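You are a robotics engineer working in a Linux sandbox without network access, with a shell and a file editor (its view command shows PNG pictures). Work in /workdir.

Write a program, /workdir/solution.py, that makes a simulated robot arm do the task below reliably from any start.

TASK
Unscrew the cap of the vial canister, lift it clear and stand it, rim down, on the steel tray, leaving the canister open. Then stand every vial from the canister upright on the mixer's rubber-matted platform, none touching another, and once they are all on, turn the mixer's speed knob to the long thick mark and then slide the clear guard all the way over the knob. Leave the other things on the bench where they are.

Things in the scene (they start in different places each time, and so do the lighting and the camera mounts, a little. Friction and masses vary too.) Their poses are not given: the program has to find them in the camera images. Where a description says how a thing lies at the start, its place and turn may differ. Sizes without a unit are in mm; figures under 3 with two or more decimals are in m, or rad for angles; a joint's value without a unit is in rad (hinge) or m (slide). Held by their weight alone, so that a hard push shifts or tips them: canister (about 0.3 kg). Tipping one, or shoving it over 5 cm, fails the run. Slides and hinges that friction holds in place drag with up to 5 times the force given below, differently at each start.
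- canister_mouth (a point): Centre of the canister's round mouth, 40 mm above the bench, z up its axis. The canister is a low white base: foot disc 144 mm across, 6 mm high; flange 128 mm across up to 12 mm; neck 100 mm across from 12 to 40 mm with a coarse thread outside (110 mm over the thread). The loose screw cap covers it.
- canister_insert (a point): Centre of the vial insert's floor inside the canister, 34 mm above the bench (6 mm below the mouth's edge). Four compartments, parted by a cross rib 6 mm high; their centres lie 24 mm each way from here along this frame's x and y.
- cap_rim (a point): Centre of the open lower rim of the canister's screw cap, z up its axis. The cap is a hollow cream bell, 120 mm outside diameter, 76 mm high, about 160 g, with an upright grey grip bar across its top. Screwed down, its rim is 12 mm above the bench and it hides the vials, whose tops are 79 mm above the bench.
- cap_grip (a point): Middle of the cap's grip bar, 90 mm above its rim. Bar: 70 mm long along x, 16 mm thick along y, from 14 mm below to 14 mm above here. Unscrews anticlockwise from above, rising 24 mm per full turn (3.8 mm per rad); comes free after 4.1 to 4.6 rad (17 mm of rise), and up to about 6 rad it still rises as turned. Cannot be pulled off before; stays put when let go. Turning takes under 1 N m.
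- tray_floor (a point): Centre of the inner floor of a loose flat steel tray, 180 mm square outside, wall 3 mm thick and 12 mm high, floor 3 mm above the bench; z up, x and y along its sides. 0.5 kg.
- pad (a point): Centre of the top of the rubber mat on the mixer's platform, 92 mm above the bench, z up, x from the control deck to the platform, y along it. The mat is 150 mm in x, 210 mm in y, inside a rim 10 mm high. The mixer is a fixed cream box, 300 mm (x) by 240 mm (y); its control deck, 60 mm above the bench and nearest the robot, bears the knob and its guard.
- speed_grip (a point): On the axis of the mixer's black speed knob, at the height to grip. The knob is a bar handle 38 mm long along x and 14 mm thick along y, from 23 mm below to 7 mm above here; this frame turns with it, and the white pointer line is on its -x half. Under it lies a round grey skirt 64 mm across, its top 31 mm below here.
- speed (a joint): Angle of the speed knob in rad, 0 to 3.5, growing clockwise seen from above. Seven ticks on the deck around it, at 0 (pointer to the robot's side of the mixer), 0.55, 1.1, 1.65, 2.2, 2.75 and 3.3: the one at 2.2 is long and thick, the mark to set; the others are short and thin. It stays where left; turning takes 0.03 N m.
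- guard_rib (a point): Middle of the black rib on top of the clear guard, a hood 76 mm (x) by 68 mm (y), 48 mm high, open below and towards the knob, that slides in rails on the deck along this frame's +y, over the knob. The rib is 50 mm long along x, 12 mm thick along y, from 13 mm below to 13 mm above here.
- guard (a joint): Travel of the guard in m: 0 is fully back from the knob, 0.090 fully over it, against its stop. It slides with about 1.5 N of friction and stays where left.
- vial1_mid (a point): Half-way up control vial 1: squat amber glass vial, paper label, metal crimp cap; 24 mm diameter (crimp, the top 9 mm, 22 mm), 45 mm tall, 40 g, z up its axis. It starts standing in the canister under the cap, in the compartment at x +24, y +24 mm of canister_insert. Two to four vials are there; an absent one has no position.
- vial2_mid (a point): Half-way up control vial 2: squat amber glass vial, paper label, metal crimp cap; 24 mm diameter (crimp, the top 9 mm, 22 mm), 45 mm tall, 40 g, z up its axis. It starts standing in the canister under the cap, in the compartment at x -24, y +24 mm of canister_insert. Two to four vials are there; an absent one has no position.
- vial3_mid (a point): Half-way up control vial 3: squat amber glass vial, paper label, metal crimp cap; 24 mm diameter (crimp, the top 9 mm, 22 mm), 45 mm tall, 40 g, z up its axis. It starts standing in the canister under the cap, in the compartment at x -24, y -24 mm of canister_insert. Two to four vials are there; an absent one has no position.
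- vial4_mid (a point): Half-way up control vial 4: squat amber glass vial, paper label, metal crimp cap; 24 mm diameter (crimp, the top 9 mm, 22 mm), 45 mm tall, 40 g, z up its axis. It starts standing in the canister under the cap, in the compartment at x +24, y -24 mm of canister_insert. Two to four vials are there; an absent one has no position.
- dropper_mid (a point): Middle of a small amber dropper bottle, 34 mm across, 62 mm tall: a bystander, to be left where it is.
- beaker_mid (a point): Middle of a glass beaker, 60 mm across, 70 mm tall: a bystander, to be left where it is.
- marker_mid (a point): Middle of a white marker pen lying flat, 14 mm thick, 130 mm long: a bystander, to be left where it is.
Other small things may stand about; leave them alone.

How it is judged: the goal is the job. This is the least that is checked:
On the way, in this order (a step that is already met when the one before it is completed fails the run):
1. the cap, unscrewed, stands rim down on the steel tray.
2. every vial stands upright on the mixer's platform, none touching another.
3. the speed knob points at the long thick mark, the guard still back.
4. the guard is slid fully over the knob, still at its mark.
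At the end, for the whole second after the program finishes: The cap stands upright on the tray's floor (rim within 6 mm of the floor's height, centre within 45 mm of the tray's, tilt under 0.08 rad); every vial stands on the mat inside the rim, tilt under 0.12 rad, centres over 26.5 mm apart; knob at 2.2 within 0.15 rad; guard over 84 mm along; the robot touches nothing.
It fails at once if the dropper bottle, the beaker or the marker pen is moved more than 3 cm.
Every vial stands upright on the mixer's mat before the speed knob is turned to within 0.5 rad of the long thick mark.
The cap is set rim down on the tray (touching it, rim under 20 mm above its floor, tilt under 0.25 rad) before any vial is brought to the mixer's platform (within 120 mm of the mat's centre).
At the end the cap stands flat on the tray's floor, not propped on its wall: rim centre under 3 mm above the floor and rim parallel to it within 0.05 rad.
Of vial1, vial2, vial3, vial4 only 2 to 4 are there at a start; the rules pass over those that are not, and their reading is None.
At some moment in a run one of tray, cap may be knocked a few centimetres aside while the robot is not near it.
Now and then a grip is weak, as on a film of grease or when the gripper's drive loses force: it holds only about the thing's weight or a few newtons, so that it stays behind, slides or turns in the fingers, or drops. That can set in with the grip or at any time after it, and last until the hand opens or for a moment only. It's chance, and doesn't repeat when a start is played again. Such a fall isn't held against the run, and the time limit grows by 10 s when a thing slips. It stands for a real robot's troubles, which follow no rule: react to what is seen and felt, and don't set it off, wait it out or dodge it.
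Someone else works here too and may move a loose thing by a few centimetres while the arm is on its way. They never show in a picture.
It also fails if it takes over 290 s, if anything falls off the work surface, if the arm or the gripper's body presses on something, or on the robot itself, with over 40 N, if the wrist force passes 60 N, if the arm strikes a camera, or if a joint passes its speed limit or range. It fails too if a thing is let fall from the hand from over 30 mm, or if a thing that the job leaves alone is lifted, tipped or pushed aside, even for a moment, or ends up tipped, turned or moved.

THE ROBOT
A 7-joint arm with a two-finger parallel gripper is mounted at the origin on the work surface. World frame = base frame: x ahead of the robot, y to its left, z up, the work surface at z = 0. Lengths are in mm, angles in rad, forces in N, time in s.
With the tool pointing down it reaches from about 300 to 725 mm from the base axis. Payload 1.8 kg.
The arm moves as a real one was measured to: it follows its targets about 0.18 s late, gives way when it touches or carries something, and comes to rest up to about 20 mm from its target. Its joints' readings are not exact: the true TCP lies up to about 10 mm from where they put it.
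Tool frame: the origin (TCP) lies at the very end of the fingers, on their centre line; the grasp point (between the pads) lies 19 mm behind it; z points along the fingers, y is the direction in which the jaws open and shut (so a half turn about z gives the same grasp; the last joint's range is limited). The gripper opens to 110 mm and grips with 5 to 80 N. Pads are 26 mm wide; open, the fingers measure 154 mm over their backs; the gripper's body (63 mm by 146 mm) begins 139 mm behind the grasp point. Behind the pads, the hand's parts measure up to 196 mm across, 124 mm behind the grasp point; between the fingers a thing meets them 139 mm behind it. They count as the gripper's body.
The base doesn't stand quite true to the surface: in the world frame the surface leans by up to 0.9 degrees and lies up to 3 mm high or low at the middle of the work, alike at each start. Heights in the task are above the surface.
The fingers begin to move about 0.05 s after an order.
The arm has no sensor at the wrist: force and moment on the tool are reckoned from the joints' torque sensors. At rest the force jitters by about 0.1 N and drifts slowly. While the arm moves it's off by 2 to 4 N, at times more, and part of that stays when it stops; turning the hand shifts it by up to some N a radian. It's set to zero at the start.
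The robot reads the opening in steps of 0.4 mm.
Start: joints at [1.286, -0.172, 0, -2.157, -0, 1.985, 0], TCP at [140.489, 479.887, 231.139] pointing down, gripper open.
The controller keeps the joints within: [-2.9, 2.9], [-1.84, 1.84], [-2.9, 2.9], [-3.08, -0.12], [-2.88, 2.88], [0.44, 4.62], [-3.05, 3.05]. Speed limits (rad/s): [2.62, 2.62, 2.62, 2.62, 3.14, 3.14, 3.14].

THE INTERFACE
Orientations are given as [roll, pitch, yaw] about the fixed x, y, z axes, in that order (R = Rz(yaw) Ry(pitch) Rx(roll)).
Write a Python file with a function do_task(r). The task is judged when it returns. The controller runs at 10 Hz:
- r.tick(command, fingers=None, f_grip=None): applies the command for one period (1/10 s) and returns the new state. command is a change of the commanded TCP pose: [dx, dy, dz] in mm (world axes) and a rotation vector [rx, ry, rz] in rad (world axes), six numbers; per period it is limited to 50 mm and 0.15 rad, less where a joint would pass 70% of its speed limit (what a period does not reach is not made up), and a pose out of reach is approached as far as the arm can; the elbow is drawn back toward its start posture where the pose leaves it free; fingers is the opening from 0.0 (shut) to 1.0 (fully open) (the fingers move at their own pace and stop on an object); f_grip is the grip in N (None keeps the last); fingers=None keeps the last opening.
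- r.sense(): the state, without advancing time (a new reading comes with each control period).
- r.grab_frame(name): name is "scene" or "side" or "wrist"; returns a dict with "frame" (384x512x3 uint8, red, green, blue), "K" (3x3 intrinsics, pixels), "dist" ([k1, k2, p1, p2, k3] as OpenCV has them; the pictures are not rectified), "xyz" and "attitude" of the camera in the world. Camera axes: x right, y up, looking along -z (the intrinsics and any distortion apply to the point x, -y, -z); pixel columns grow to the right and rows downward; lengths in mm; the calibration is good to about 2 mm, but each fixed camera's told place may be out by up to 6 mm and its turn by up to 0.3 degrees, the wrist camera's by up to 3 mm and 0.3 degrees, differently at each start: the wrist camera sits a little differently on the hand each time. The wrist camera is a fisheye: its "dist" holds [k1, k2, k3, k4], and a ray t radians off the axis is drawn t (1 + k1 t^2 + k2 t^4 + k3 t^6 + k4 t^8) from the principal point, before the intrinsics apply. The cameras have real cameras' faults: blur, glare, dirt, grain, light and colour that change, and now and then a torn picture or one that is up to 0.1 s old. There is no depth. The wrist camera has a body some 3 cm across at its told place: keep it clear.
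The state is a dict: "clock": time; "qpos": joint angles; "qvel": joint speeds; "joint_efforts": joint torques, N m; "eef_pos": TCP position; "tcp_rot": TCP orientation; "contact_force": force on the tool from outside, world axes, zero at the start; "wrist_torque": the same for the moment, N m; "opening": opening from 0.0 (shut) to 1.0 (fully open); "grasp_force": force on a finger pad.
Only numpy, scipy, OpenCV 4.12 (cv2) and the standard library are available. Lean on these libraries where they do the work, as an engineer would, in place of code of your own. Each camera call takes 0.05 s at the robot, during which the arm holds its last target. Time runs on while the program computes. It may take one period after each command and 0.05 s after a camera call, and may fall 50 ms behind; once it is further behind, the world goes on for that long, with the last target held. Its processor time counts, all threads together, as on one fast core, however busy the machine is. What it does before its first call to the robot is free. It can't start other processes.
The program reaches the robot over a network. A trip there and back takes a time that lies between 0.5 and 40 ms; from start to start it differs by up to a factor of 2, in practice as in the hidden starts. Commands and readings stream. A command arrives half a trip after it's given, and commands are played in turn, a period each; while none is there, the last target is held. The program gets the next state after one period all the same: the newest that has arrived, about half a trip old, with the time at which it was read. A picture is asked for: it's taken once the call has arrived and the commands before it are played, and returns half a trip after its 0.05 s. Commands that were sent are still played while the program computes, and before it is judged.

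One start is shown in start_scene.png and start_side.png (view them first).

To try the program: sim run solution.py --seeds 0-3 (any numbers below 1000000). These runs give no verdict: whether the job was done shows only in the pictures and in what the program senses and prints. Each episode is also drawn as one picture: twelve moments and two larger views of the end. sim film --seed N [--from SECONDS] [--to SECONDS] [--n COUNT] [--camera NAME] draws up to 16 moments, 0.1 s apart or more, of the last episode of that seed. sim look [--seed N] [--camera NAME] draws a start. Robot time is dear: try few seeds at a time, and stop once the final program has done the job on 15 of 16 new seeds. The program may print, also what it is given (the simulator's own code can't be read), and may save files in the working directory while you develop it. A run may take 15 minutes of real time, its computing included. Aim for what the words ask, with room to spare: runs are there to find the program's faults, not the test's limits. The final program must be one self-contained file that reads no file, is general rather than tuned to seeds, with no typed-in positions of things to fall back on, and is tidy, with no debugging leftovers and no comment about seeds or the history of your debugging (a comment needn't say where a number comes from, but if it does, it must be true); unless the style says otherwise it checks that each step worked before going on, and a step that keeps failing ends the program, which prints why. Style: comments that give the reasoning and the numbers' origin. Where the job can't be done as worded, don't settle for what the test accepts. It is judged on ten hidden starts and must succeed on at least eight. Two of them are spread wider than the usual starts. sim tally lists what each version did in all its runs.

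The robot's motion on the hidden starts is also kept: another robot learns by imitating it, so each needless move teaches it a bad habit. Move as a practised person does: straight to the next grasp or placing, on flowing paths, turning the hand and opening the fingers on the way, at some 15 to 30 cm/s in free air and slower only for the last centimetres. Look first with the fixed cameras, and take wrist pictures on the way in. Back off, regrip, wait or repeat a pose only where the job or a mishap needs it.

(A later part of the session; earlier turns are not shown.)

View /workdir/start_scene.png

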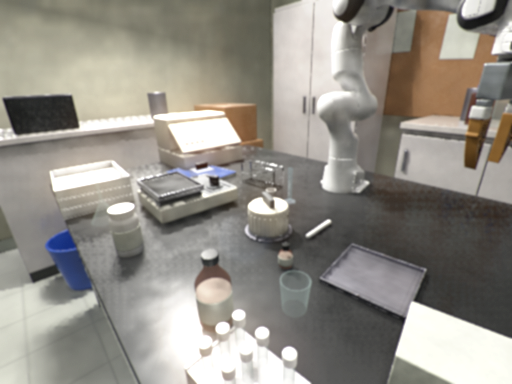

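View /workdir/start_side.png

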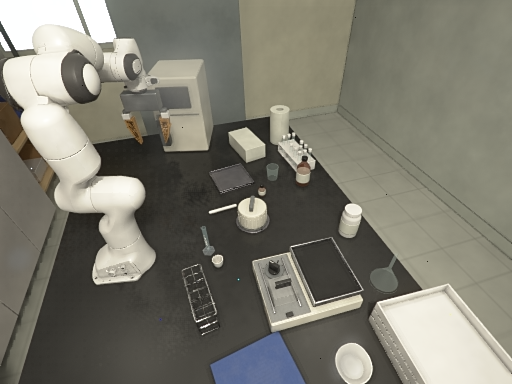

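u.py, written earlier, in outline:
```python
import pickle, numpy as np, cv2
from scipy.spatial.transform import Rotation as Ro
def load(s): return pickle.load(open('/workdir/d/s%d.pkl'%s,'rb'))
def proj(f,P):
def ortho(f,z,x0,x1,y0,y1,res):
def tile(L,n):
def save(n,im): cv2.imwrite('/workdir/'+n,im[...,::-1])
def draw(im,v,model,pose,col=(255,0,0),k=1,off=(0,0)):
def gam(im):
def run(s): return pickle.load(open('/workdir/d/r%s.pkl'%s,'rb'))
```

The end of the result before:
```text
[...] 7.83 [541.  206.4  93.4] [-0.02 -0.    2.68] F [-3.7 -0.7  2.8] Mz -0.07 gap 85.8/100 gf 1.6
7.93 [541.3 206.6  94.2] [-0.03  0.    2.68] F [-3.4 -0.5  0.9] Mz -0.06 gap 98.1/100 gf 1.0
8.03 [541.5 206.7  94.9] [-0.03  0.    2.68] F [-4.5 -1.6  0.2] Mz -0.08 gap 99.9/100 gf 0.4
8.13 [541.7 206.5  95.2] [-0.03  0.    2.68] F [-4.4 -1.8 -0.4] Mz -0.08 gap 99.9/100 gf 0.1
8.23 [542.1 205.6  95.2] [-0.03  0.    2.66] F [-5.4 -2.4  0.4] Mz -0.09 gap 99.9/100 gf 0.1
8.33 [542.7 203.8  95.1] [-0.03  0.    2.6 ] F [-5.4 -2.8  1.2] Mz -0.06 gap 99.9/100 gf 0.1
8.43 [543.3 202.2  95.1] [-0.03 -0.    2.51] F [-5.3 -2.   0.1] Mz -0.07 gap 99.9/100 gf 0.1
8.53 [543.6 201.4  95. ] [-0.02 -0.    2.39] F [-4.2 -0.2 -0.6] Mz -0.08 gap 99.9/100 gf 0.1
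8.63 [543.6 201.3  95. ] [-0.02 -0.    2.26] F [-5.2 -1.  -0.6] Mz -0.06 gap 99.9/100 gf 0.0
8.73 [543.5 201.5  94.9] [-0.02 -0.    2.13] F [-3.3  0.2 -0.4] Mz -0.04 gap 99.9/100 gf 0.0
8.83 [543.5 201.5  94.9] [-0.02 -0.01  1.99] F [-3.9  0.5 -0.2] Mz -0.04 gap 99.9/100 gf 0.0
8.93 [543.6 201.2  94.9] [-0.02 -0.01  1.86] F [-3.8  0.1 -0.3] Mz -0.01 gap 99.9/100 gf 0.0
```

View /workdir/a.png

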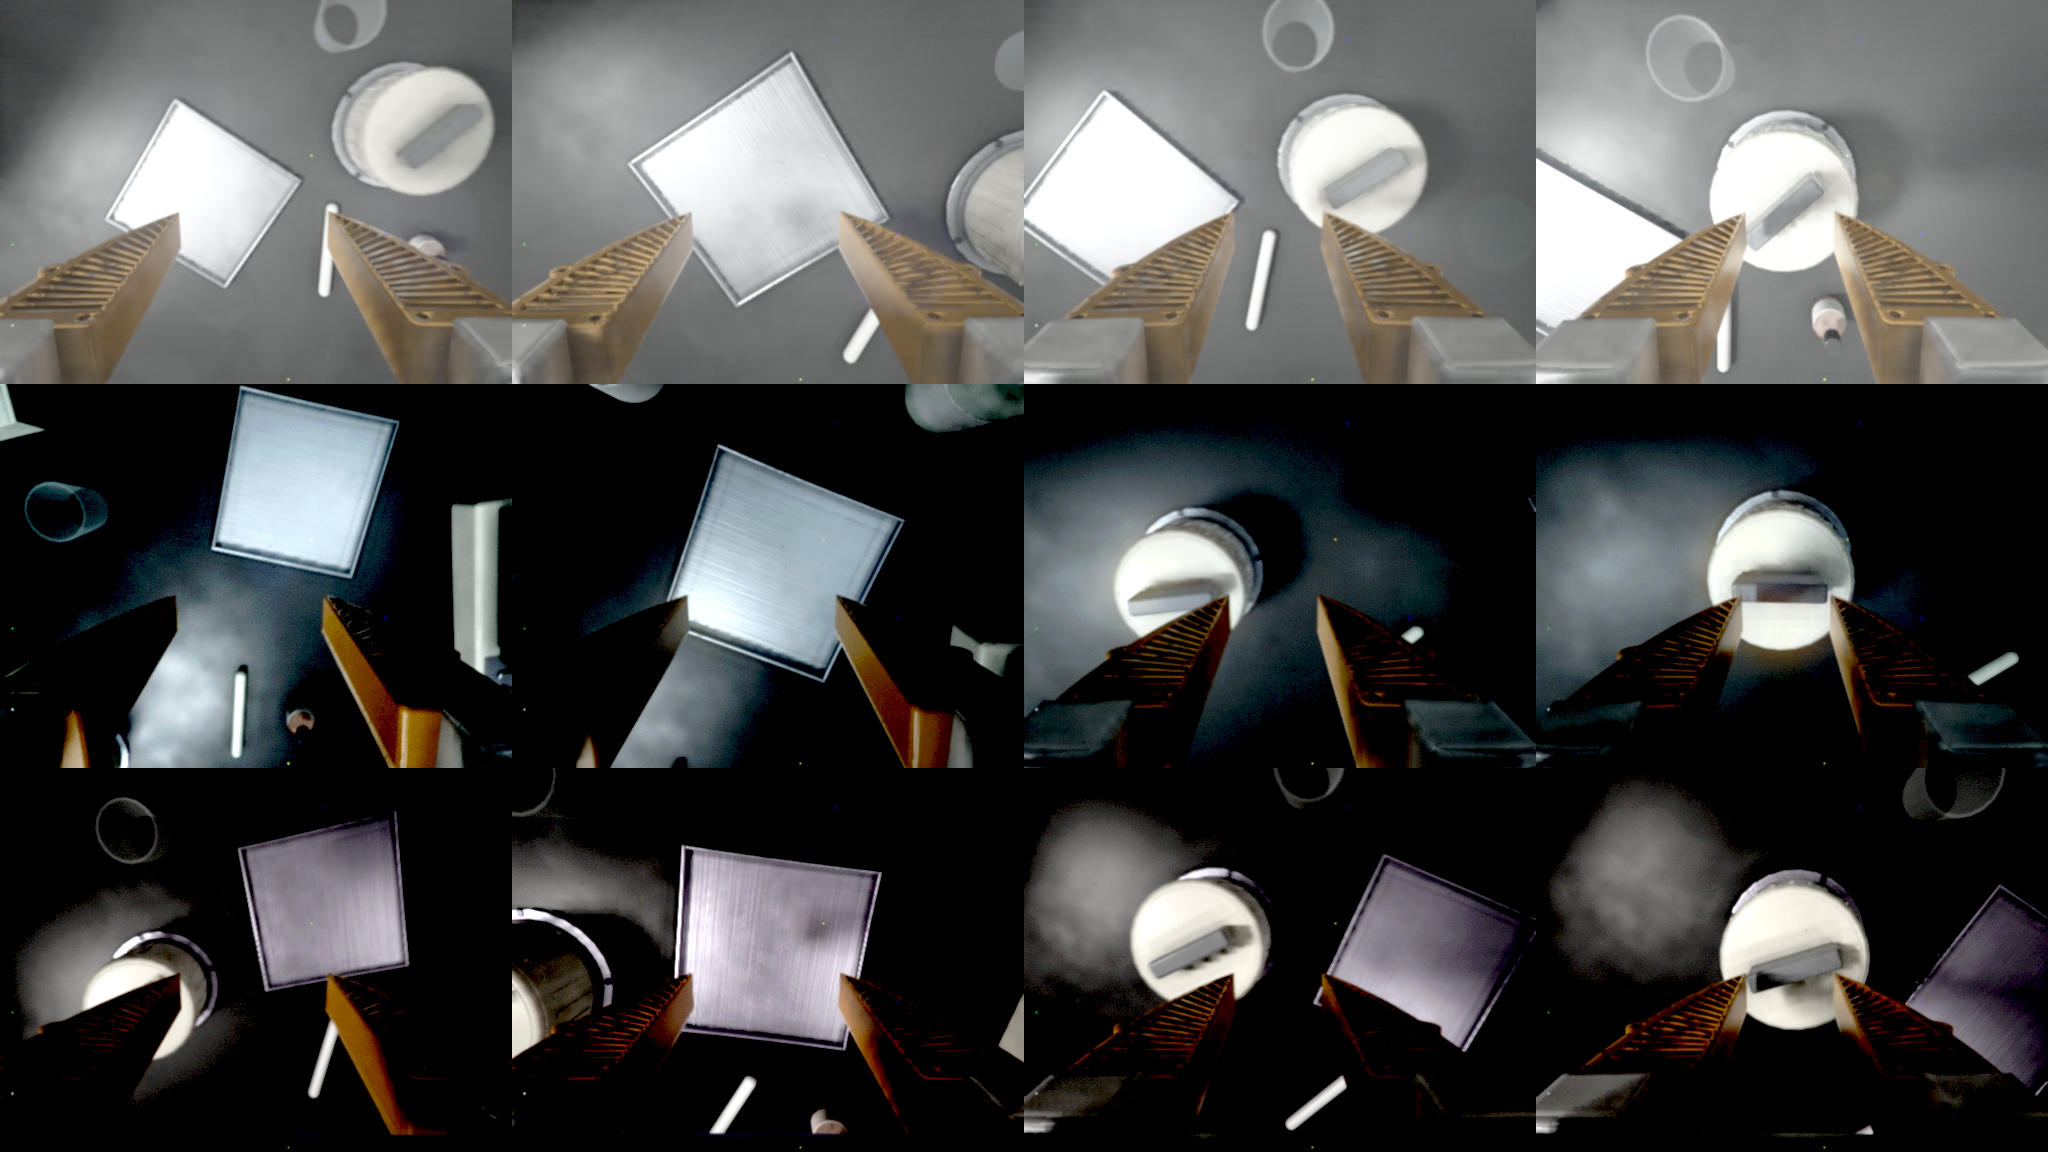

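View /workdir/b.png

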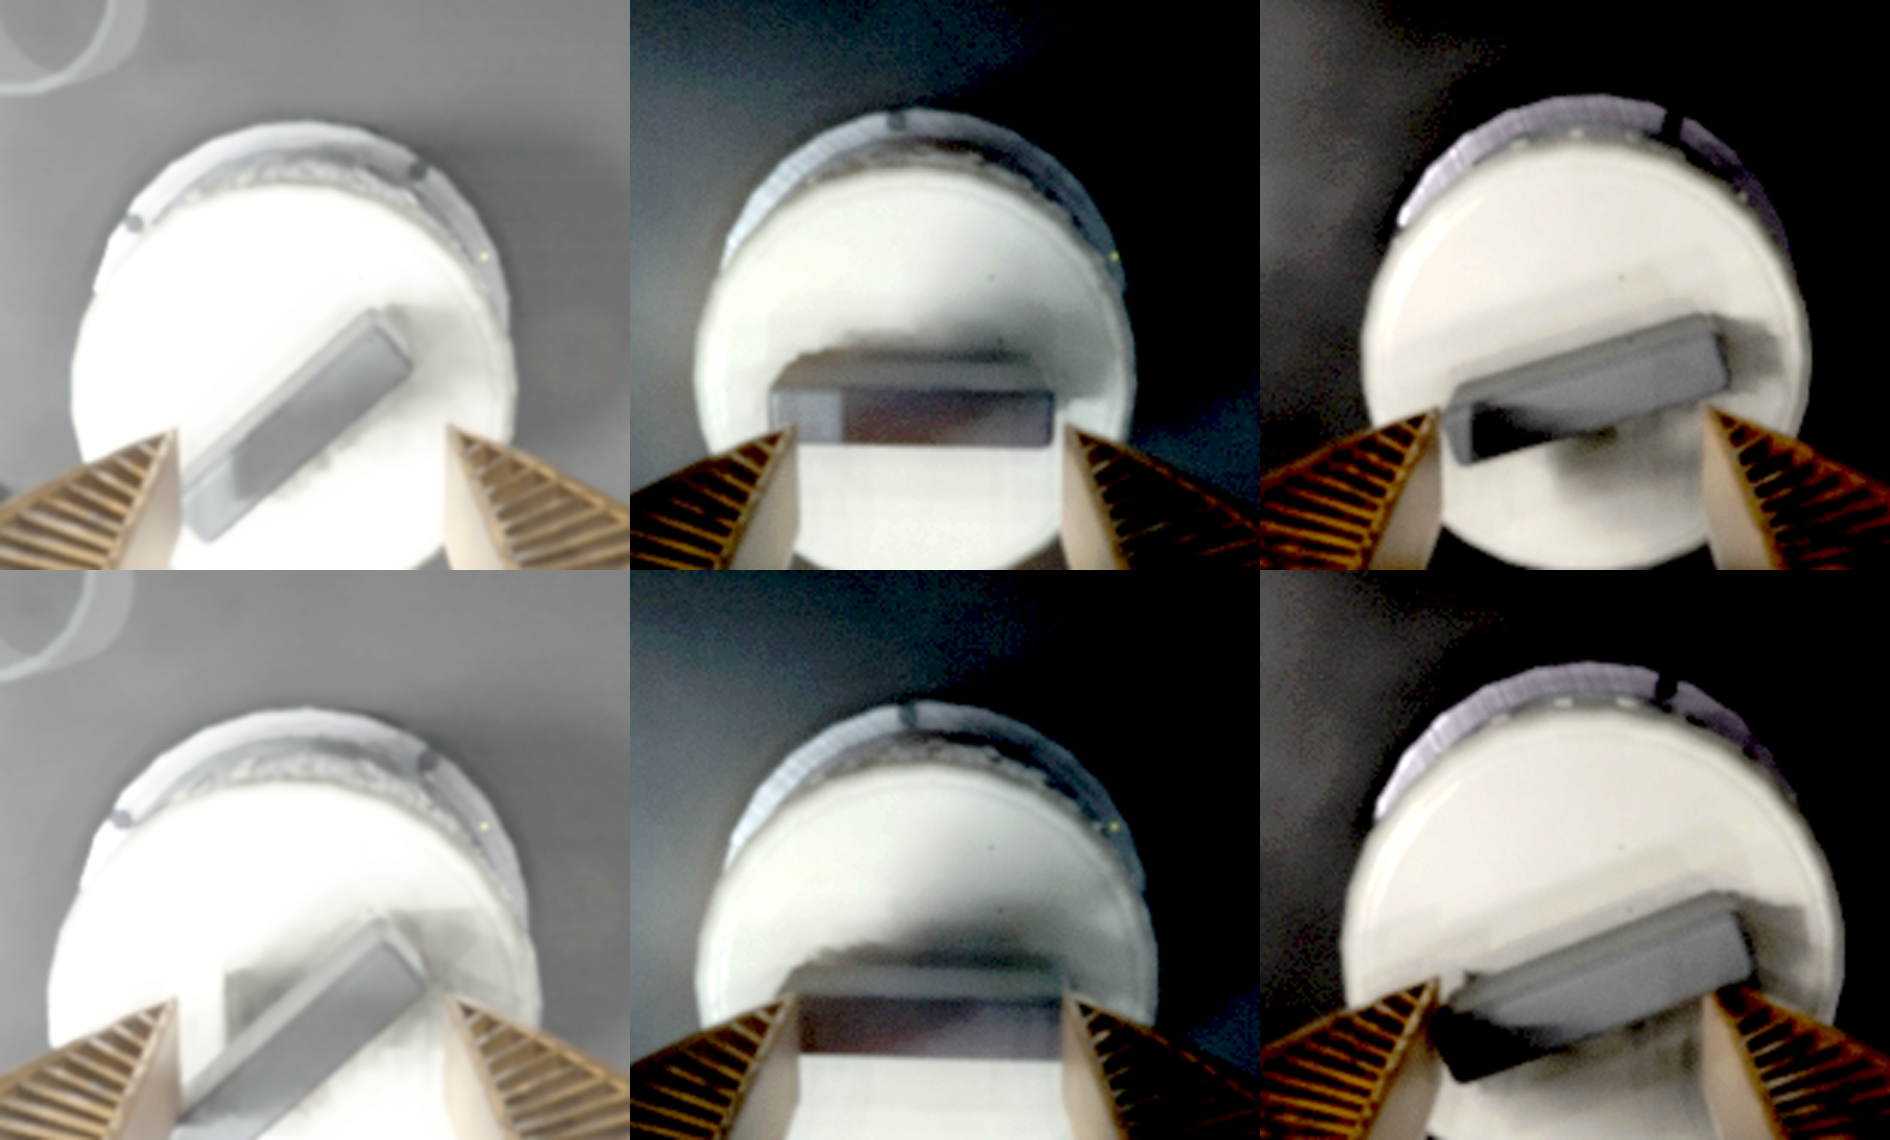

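```bash
cd /workdir; python3 -c "
from u import *
def d(log,t0,t1,k):
  for l in log[::k]:
    st=l[-1]
    if t0<st['clock']<t1: print('%.1f'%st['clock'],st['eef_pos'].round(1),'q7 %.2f v %.2f tau7 %.2f'%(st['qpos'][6],st['qvel'][6],st['joint_efforts'][6]),'F',st['contact_force'].round(1),'M',st['wrist_torque'],'%.0f'%(st['opening']*110))
d(pickle.load(open('d/p1.pkl','rb'))[0],7,15,5);print()
d(run(1)[0],3,33,4)
"; sim film --seed 1 --from 4 --to 19 --n 16 --camera wrist
```

```text
7.3 [525.1 187.8 149.3] q7 0.04 v 0.19 tau7 0.36 F [ 2.8 -2.3 -0.6] M [-0.39 -0.54 -0.1 ] 39
7.8 [524.9 188.4 149.2] q7 0.35 v 0.96 tau7 0.26 F [ 3.4 -3.6  0.4] M [-0.55 -0.67 -0.16] 39
8.3 [524.9 188.5 149.2] q7 0.94 v 1.34 tau7 0.10 F [ 2.5 -7.3  1.2] M [-1.12 -0.57 -0.28] 39
8.8 [524.9 188.5 149.2] q7 1.61 v 1.27 tau7 0.02 F [ 0.2 -8.   0.1] M [-1.33 -0.18 -0.33] 39
9.3 [524.9 188.5 149.2] q7 2.14 v 0.76 tau7 0.03 F [-1.3 -8.1  0.3] M [-1.37  0.07 -0.34] 39
9.8 [525.  188.3 149.2] q7 2.32 v 0.04 tau7 0.03 F [-2.6 -9.7  0.4] M [-1.64  0.26 -0.39] 39
10.3 [524.9 188.3 149.2] q7 2.33 v 0.00 tau7 0.04 F [-2.6 -9.8  0.7] M [-1.71  0.28 -0.4 ] 39
10.9 [524.1 190.5 149.1] q7 2.30 v -0.29 tau7 -0.83 F [-2.4 -8.4  0. ] M [-1.42  0.27 -0.35] 22
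11.4 [524.1 190.4 149.1] q7 2.00 v -0.85 tau7 -0.83 F [-1.2 -8.9 -0.6] M [-1.46  0.06 -0.35] 22
11.9 [524.  190.7 149. ] q7 1.48 v -1.20 tau7 -0.75 F [ 2.4 -7.5 -0.2] M [-1.24 -0.53 -0.33] 22
12.4 [523.9 190.9 149. ] q7 0.82 v -1.39 tau7 -0.63 F [ 2.  -6.1 -1.3] M [-1.04 -0.44 -0.22] 22
12.9 [523.9 191.3 149. ] q7 0.11 v -1.41 tau7 -0.50 F [ 2.6 -4.  -0.4] M [-0.66 -0.52 -0.1 ] 22
13.4 [523.8 191.7 149. ] q7 -0.56 v -1.27 tau7 -0.40 F [-0.   0.6 -0.2] M [ 0.07 -0.05 -0.02] 22
13.9 [523.6 192.  149.1] q7 -1.13 v -0.97 tau7 -0.35 F [-2.1 -0.2 -0.3] M [-0.08  0.26  0.02] 22
14.4 [523.6 192.3 149.1] q7 -1.51 v -0.51 tau7 -0.38 F [-2.6 -0.7  0.1] M [-0.22  0.38  0.04] 22
14.9 [523.6 192.3 149.1] q7 -1.63 v -0.03 tau7 -0.43 F [-3.  -0.9 -0.8] M [-0.21  0.39  0.02] 22

3.1 [373.1 367.7 112.2] q7 0.80 v 0.00 tau7 0.47 F [-2.8  1.1  0.3] M [0.08 0.04 0.02] 60
3.5 [372.  368.3  91.6] q7 0.80 v 0.00 tau7 0.42 F [-4.   0.3  7.7] M [-0.5   0.52  0.08] 60
3.9 [373.2 369.   91.9] q7 0.80 v 0.00 tau7 0.40 F [-3.7  1.   3.9] M [-0.37  0.3   0.1 ] 14
4.3 [373.4 370.   91.8] q7 0.78 v -0.36 tau7 -0.61 F [-4.4 -0.4  8.2] M [-0.78  0.48 -0.13] 14
4.7 [373.2 371.1  91.9] q7 0.38 v -1.31 tau7 -0.46 F [-2.7  0.2  6.1] M [-0.37  0.28 -0.06] 14
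5.1 [373.2 372.3  92.1] q7 -0.16 v -1.35 tau7 -0.44 F [-0.3  0.6  6.4] M [-0.24 -0.02 -0.07] 14
5.5 [373.  372.4  92.1] q7 -0.70 v -1.35 tau7 -0.56 F [1.2 1.  5.3] M [-0.27 -0.06 -0.18] 14
5.9 [372.9 372.5  92.1] q7 -1.24 v -1.35 tau7 -0.61 F [0.8 2.8 5.3] M [-0.2  -0.06 -0.21] 14
6.3 [372.7 372.7  92.1] q7 -1.58 v -0.22 tau7 -0.66 F [0.1 3.8 5. ] M [-0.29  0.01 -0.29] 14
6.7 [372.4 373.   92.1] q7 -1.61 v -0.01 tau7 -0.73 F [2.1 4.5 2.9] M [ 0.18 -0.24 -0.27] 88
7.1 [372.8 373.3  93.1] q7 -1.59 v 0.37 tau7 0.28 F [1.3 3.4 0.2] M [-0.01 -0.07 -0.25] 100
7.5 [372.9 373.2  93.1] q7 -1.18 v 1.33 tau7 0.31 F [0.9 2.2 0.9] M [ 0.05 -0.03 -0.11] 100
7.9 [372.9 373.2  93.2] q7 -0.64 v 1.36 tau7 0.39 F [ 0.1 -0.1 -0.4] M [-0.09  0.   -0.04] 100
8.3 [373.8 372.6  93.5] q7 -0.09 v 1.36 tau7 0.36 F [-0.5 -0.8 -0.3] M [-0.07  0.03 -0.03] 100
8.7 [373.9 372.6  93.7] q7 0.45 v 1.36 tau7 0.44 F [-3.   0.5 -0.4] M [0.03 0.09 0.04] 100
9.1 [374.  372.5  93.7] q7 1.00 v 1.36 tau7 0.21 F [-4.4 -0.   0.4] M [ 0.01  0.06 -0.18] 100
9.5 [373.9 372.5  93.7] q7 1.43 v 0.56 tau7 0.22 F [-4.1  2.5  0.5] M [ 0.07  0.04 -0.15] 100
9.9 [373.5 371.6  92.6] q7 1.49 v -0.00 tau7 0.24 F [-5.   2.7  5.3] M [ 0.11  0.03 -0.18] 14
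10.3 [373.6 371.6  92.6] q7 1.48 v -0.33 tau7 -0.89 F [-5.   2.5  6.2] M [-0.01  0.13 -0.35] 14
10.7 [373.8 372.   92.7] q7 1.08 v -1.30 tau7 -0.63 F [-3.5  0.7  6.3] M [-0.1   0.09 -0.22] 14
11.1 [373.  372.7  92.7] q7 0.55 v -1.34 tau7 -0.49 F [-2.4  0.4  5.4] M [-0.17  0.23 -0.1 ] 14
11.5 [372.7 373.   92.7] q7 0.01 v -1.34 tau7 -0.51 F [-0.4 -0.1  6.3] M [-0.24  0.12 -0.09] 14
11.9 [372.7 373.1  92.8] q7 -0.53 v -1.34 tau7 -0.58 F [0.8 0.6 5.6] M [-0.32  0.07 -0.17] 14
12.3 [372.6 373.3  93. ] q7 -0.86 v -0.22 tau7 -0.56 F [0.9 1.  6.5] M [-0.27  0.05 -0.17] 14
12.7 [372.2 373.2  92.6] q7 -0.89 v -0.01 tau7 -0.48 F [-0.2  1.6  3.4] M [ 0.03  0.16 -0.02] 88
13.1 [372.6 373.6  93.8] q7 -0.87 v 0.38 tau7 0.48 F [0.9 1.2 0.4] M [-0.03 -0.03 -0.04] 100
13.5 [372.6 373.6  93.9] q7 -0.46 v 1.33 tau7 0.39 F [ 0.6  0.9 -0.1] M [-0.04 -0.01 -0.01] 100
13.9 [373.5 372.9  94.2] q7 0.08 v 1.36 tau7 0.48 F [-1.7  0.5 -1.4] M [-0.08  0.16  0.07] 100
14.3 [373.7 372.7  94.2] q7 0.62 v 1.36 tau7 0.41 F [-3.6  0.4 -0.6] M [0.02 0.12 0.  ] 100
14.7 [373.8 372.6  94.2] q7 1.17 v 1.36 tau7 0.31 F [-3.3  1.2  0.4] M [ 0.04 -0.01 -0.1 ] 100
15.1 [373.9 372.6  94.2] q7 1.72 v 1.36 tau7 0.03 F [-5.4  1.9  0.7] M [ 0.01  0.04 -0.35] 100
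15.5 [373.8 372.6  94.2] q7 2.15 v 0.56 tau7 -0.07 F [-4.3  3.9 -0.7] M [ 0.15  0.02 -0.4 ] 100
15.9 [373.5 371.5  93.1] q7 2.21 v -0.00 tau7 -0.02 F [-5.3  5.1  5.2] M [ 0.31  0.02 -0.42] 14
16.3 [373.5 371.6  93.1] q7 2.20 v -0.33 tau7 -1.16 F [-4.7  5.   5.8] M [ 0.13  0.02 -0.6 ] 14
16.7 [373.4 371.6  93.1] q7 1.80 v -1.32 tau7 -0.87 F [-5.   3.4  7.4] M [ 0.05  0.17 -0.48] 14
17.1 [372.6 372.6  93.1] q7 1.26 v -1.35 tau7 -0.66 F [-4.   2.1  7.8] M [-0.11  0.17 -0.25] 14
17.5 [372.6 372.7  93.2] q7 0.71 v -1.35 tau7 -0.58 F [-2.7 -0.2  6.7] M [-0.21  0.18 -0.18] 14
17.9 [372.6 373.   93.4] q7 0.17 v -1.35 tau7 -0.49 F [-1.5 -0.2  5.9] M [-0.18  0.23 -0.1 ] 14
18.3 [372.4 373.3  93.6] q7 -0.38 v -1.36 tau7 -0.55 F [-0.1 -0.7  5. ] M [-0.26  0.14 -0.14] 14
18.7 [372.3 373.4  93.6] q7 -0.92 v -1.36 tau7 -0.62 F [1.5 0.2 2.9] M [-0.45  0.08 -0.22] 14
19.1 [372.4 373.4  93.7] q7 -1.46 v -1.36 tau7 -0.70 F [1.2 3.  3.5] M [-0.3  -0.07 -0.29] 14
19.5 [372.7 373.3  94. ] q7 -2.01 v -1.36 tau7 -0.83 F [1.3 4.2 2.4] M [-0.11 -0.16 -0.44] 14
19.9 [372.7 373.5  94.3] q7 -2.44 v -0.56 tau7 -0.88 F [0.5 5.1 2.2] M [-0.05 -0.12 -0.5 ] 14
20.3 [372.7 373.5  94.3] q7 -2.51 v -0.02 tau7 -0.88 F [-0.6  5.  -1.4] M [-0.02 -0.15 -0.43] 49
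20.7 [372.7 373.5  94.4] q7 -2.51 v 0.00 tau7 -0.02 F [-0.   5.  -0.4] M [ 0.05 -0.11 -0.39] 100
21.1 [373.  373.3  94.4] q7 -2.21 v 1.26 tau7 0.05 F [ 0.6  4.5 -0.2] M [-0.   -0.14 -0.35] 100
21.5 [373.5 372.7  94.4] q7 -1.68 v 1.36 tau7 0.06 F [ 1.8  4.1 -0.1] M [-0.02 -0.11 -0.33] 100
21.9 [373.5 372.8  94.5] q7 -1.13 v 1.36 tau7 0.35 F [ 0.2  1.8 -0. ] M [-0.04 -0.02 -0.03] 100
22.3 [373.8 372.8  94.9] q7 -0.59 v 1.36 tau7 0.39 F [0.4 0.8 0. ] M [-0.04 -0.01  0.01] 100
22.7 [373.9 372.8  95.2] q7 -0.04 v 1.36 tau7 0.46 F [-1.   0.5 -0.7] M [-0.06  0.08  0.07] 100
23.1 [374.  372.9  95.3] q7 0.46 v 0.88 tau7 0.33 F [-2.6 -0.4  0. ] M [-0.02  0.08 -0.03] 100
23.5 [374.3 372.3  95.1] q7 0.59 v 0.03 tau7 0.47 F [-2.3  0.6  0.3] M [0.02 0.04 0.03] 24
23.9 [374.2 372.8  94.7] q7 0.59 v -0.00 tau7 -0.37 F [-2.1  0.8  5.3] M [-0.09 -0.03  0.02] 14
24.3 [373.9 373.   94.7] q7 0.30 v -1.29 tau7 -0.53 F [-2.1 -0.2  6.3] M [-0.13 -0.01 -0.11] 14
24.7 [373.8 373.2  94.7] q7 -0.25 v -1.38 tau7 -0.41 F [-0.9  0.8  7. ] M [-0.16  0.02 -0.03] 14
25.1 [373.3 373.7  94.7] q7 -0.80 v -1.38 tau7 -0.65 F [1.8 1.5 7.9] M [-0.15  0.06 -0.25] 14
25.5 [373.2 374.   94.9] q7 -1.34 v -1.19 tau7 -0.70 F [1.7 2.8 6. ] M [-0.33  0.07 -0.33] 14
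25.9 [373.1 374.1  94.9] q7 -1.57 v -0.09 tau7 -0.82 F [1.6 4.1 6.3] M [-0.32  0.05 -0.41] 14
26.3 [372.5 373.5  93.8] q7 -1.59 v -0.00 tau7 -0.75 F [2.4 3.7 0.5] M [ 0.05 -0.22 -0.28] 98
26.7 [373.  374.1  95. ] q7 -1.51 v 0.76 tau7 0.26 F [ 1.6  3.3 -0.1] M [-0.02 -0.07 -0.24] 100
27.1 [373.1 374.1  95.1] q7 -1.03 v 1.35 tau7 0.25 F [1.7 1.  0.1] M [-0.06 -0.04 -0.14] 100
27.5 [374.  373.4  95.5] q7 -0.49 v 1.36 tau7 0.44 F [0.  0.8 0.4] M [-0.02 -0.01  0.03] 100
27.9 [374.2 373.4  95.7] q7 0.06 v 1.36 tau7 0.46 F [-1.6  0.3 -0.9] M [-0.07  0.11  0.07] 100
28.3 [374.3 373.3  95.8] q7 0.61 v 1.36 tau7 0.38 F [-2.5  0.4 -0.2] M [0.01 0.09 0.01] 100
28.7 [374.3 373.3  95.8] q7 1.15 v 1.36 tau7 0.32 F [-4.   2.3 -0.8] M [ 0.12  0.13 -0.05] 100
29.3 [374.6 373.   95.8] q7 1.51 v 0.05 tau7 0.31 F [-4.   3.3 -0.4] M [ 0.12  0.06 -0.13] 100
29.7 [375.4 373.4  97.7] q7 1.51 v 0.00 tau7 0.29 F [-4.   2.6 -0.9] M [ 0.1   0.06 -0.16] 100
30.1 [374.6 373.  146.4] q7 1.52 v 0.01 tau7 0.20 F [-4.8  2.  -0.4] M [ 0.08  0.03 -0.26] 100
30.5 [394.3 350.4 211.4] q7 1.42 v -0.75 tau7 -0.66 F [-5.3  4.3  0.6] M [ 0.27  0.23 -0.13] 100
30.9 [467.7 268.6 212.5] q7 1.06 v -0.90 tau7 -0.56 F [-3.6  1.4  0.3] M [ 0.01  0.01 -0.13] 100
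31.3 [541.1 193.9 213.3] q7 0.70 v -0.88 tau7 -0.56 F [-4.7  1.3  0.6] M [ 0.06  0.04 -0.14] 100
31.7 [613.5 118.4 214.6] q7 0.35 v -0.86 tau7 -0.42 F [-4.1  2.2 -0.2] M [0.13 0.07 0.03] 100
32.3 [686.4  52.  207.2] q7 0.04 v -0.35 tau7 -0.55 F [-3.9  1.2  1.7] M [ 0.15  0.03 -0.06] 100
32.7 [702.9  33.5 153.1] q7 -0.03 v -0.02 tau7 -0.47 F [-2.5  0.1  1.2] M [-0.05 -0.17 -0.  ] 100
picture: /workdir/pics/part_0_1.png
```

View /workdir/pics/part_0_1.png

```bash
cd /workdir; sim film --seed 0 --from 5.4 --to 7.6 --n 12 --camera wrist
```

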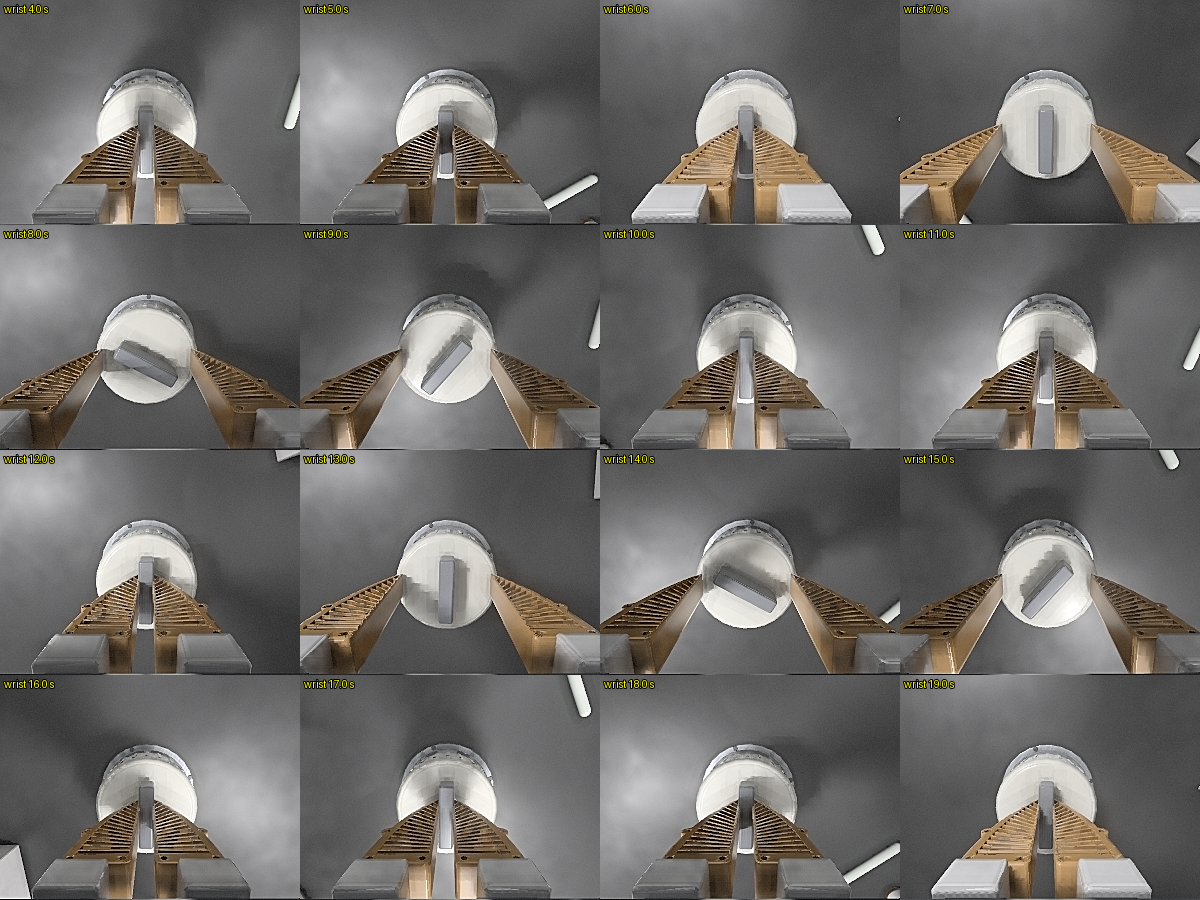

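```text
picture: /workdir/pics/part_1_0.png
```

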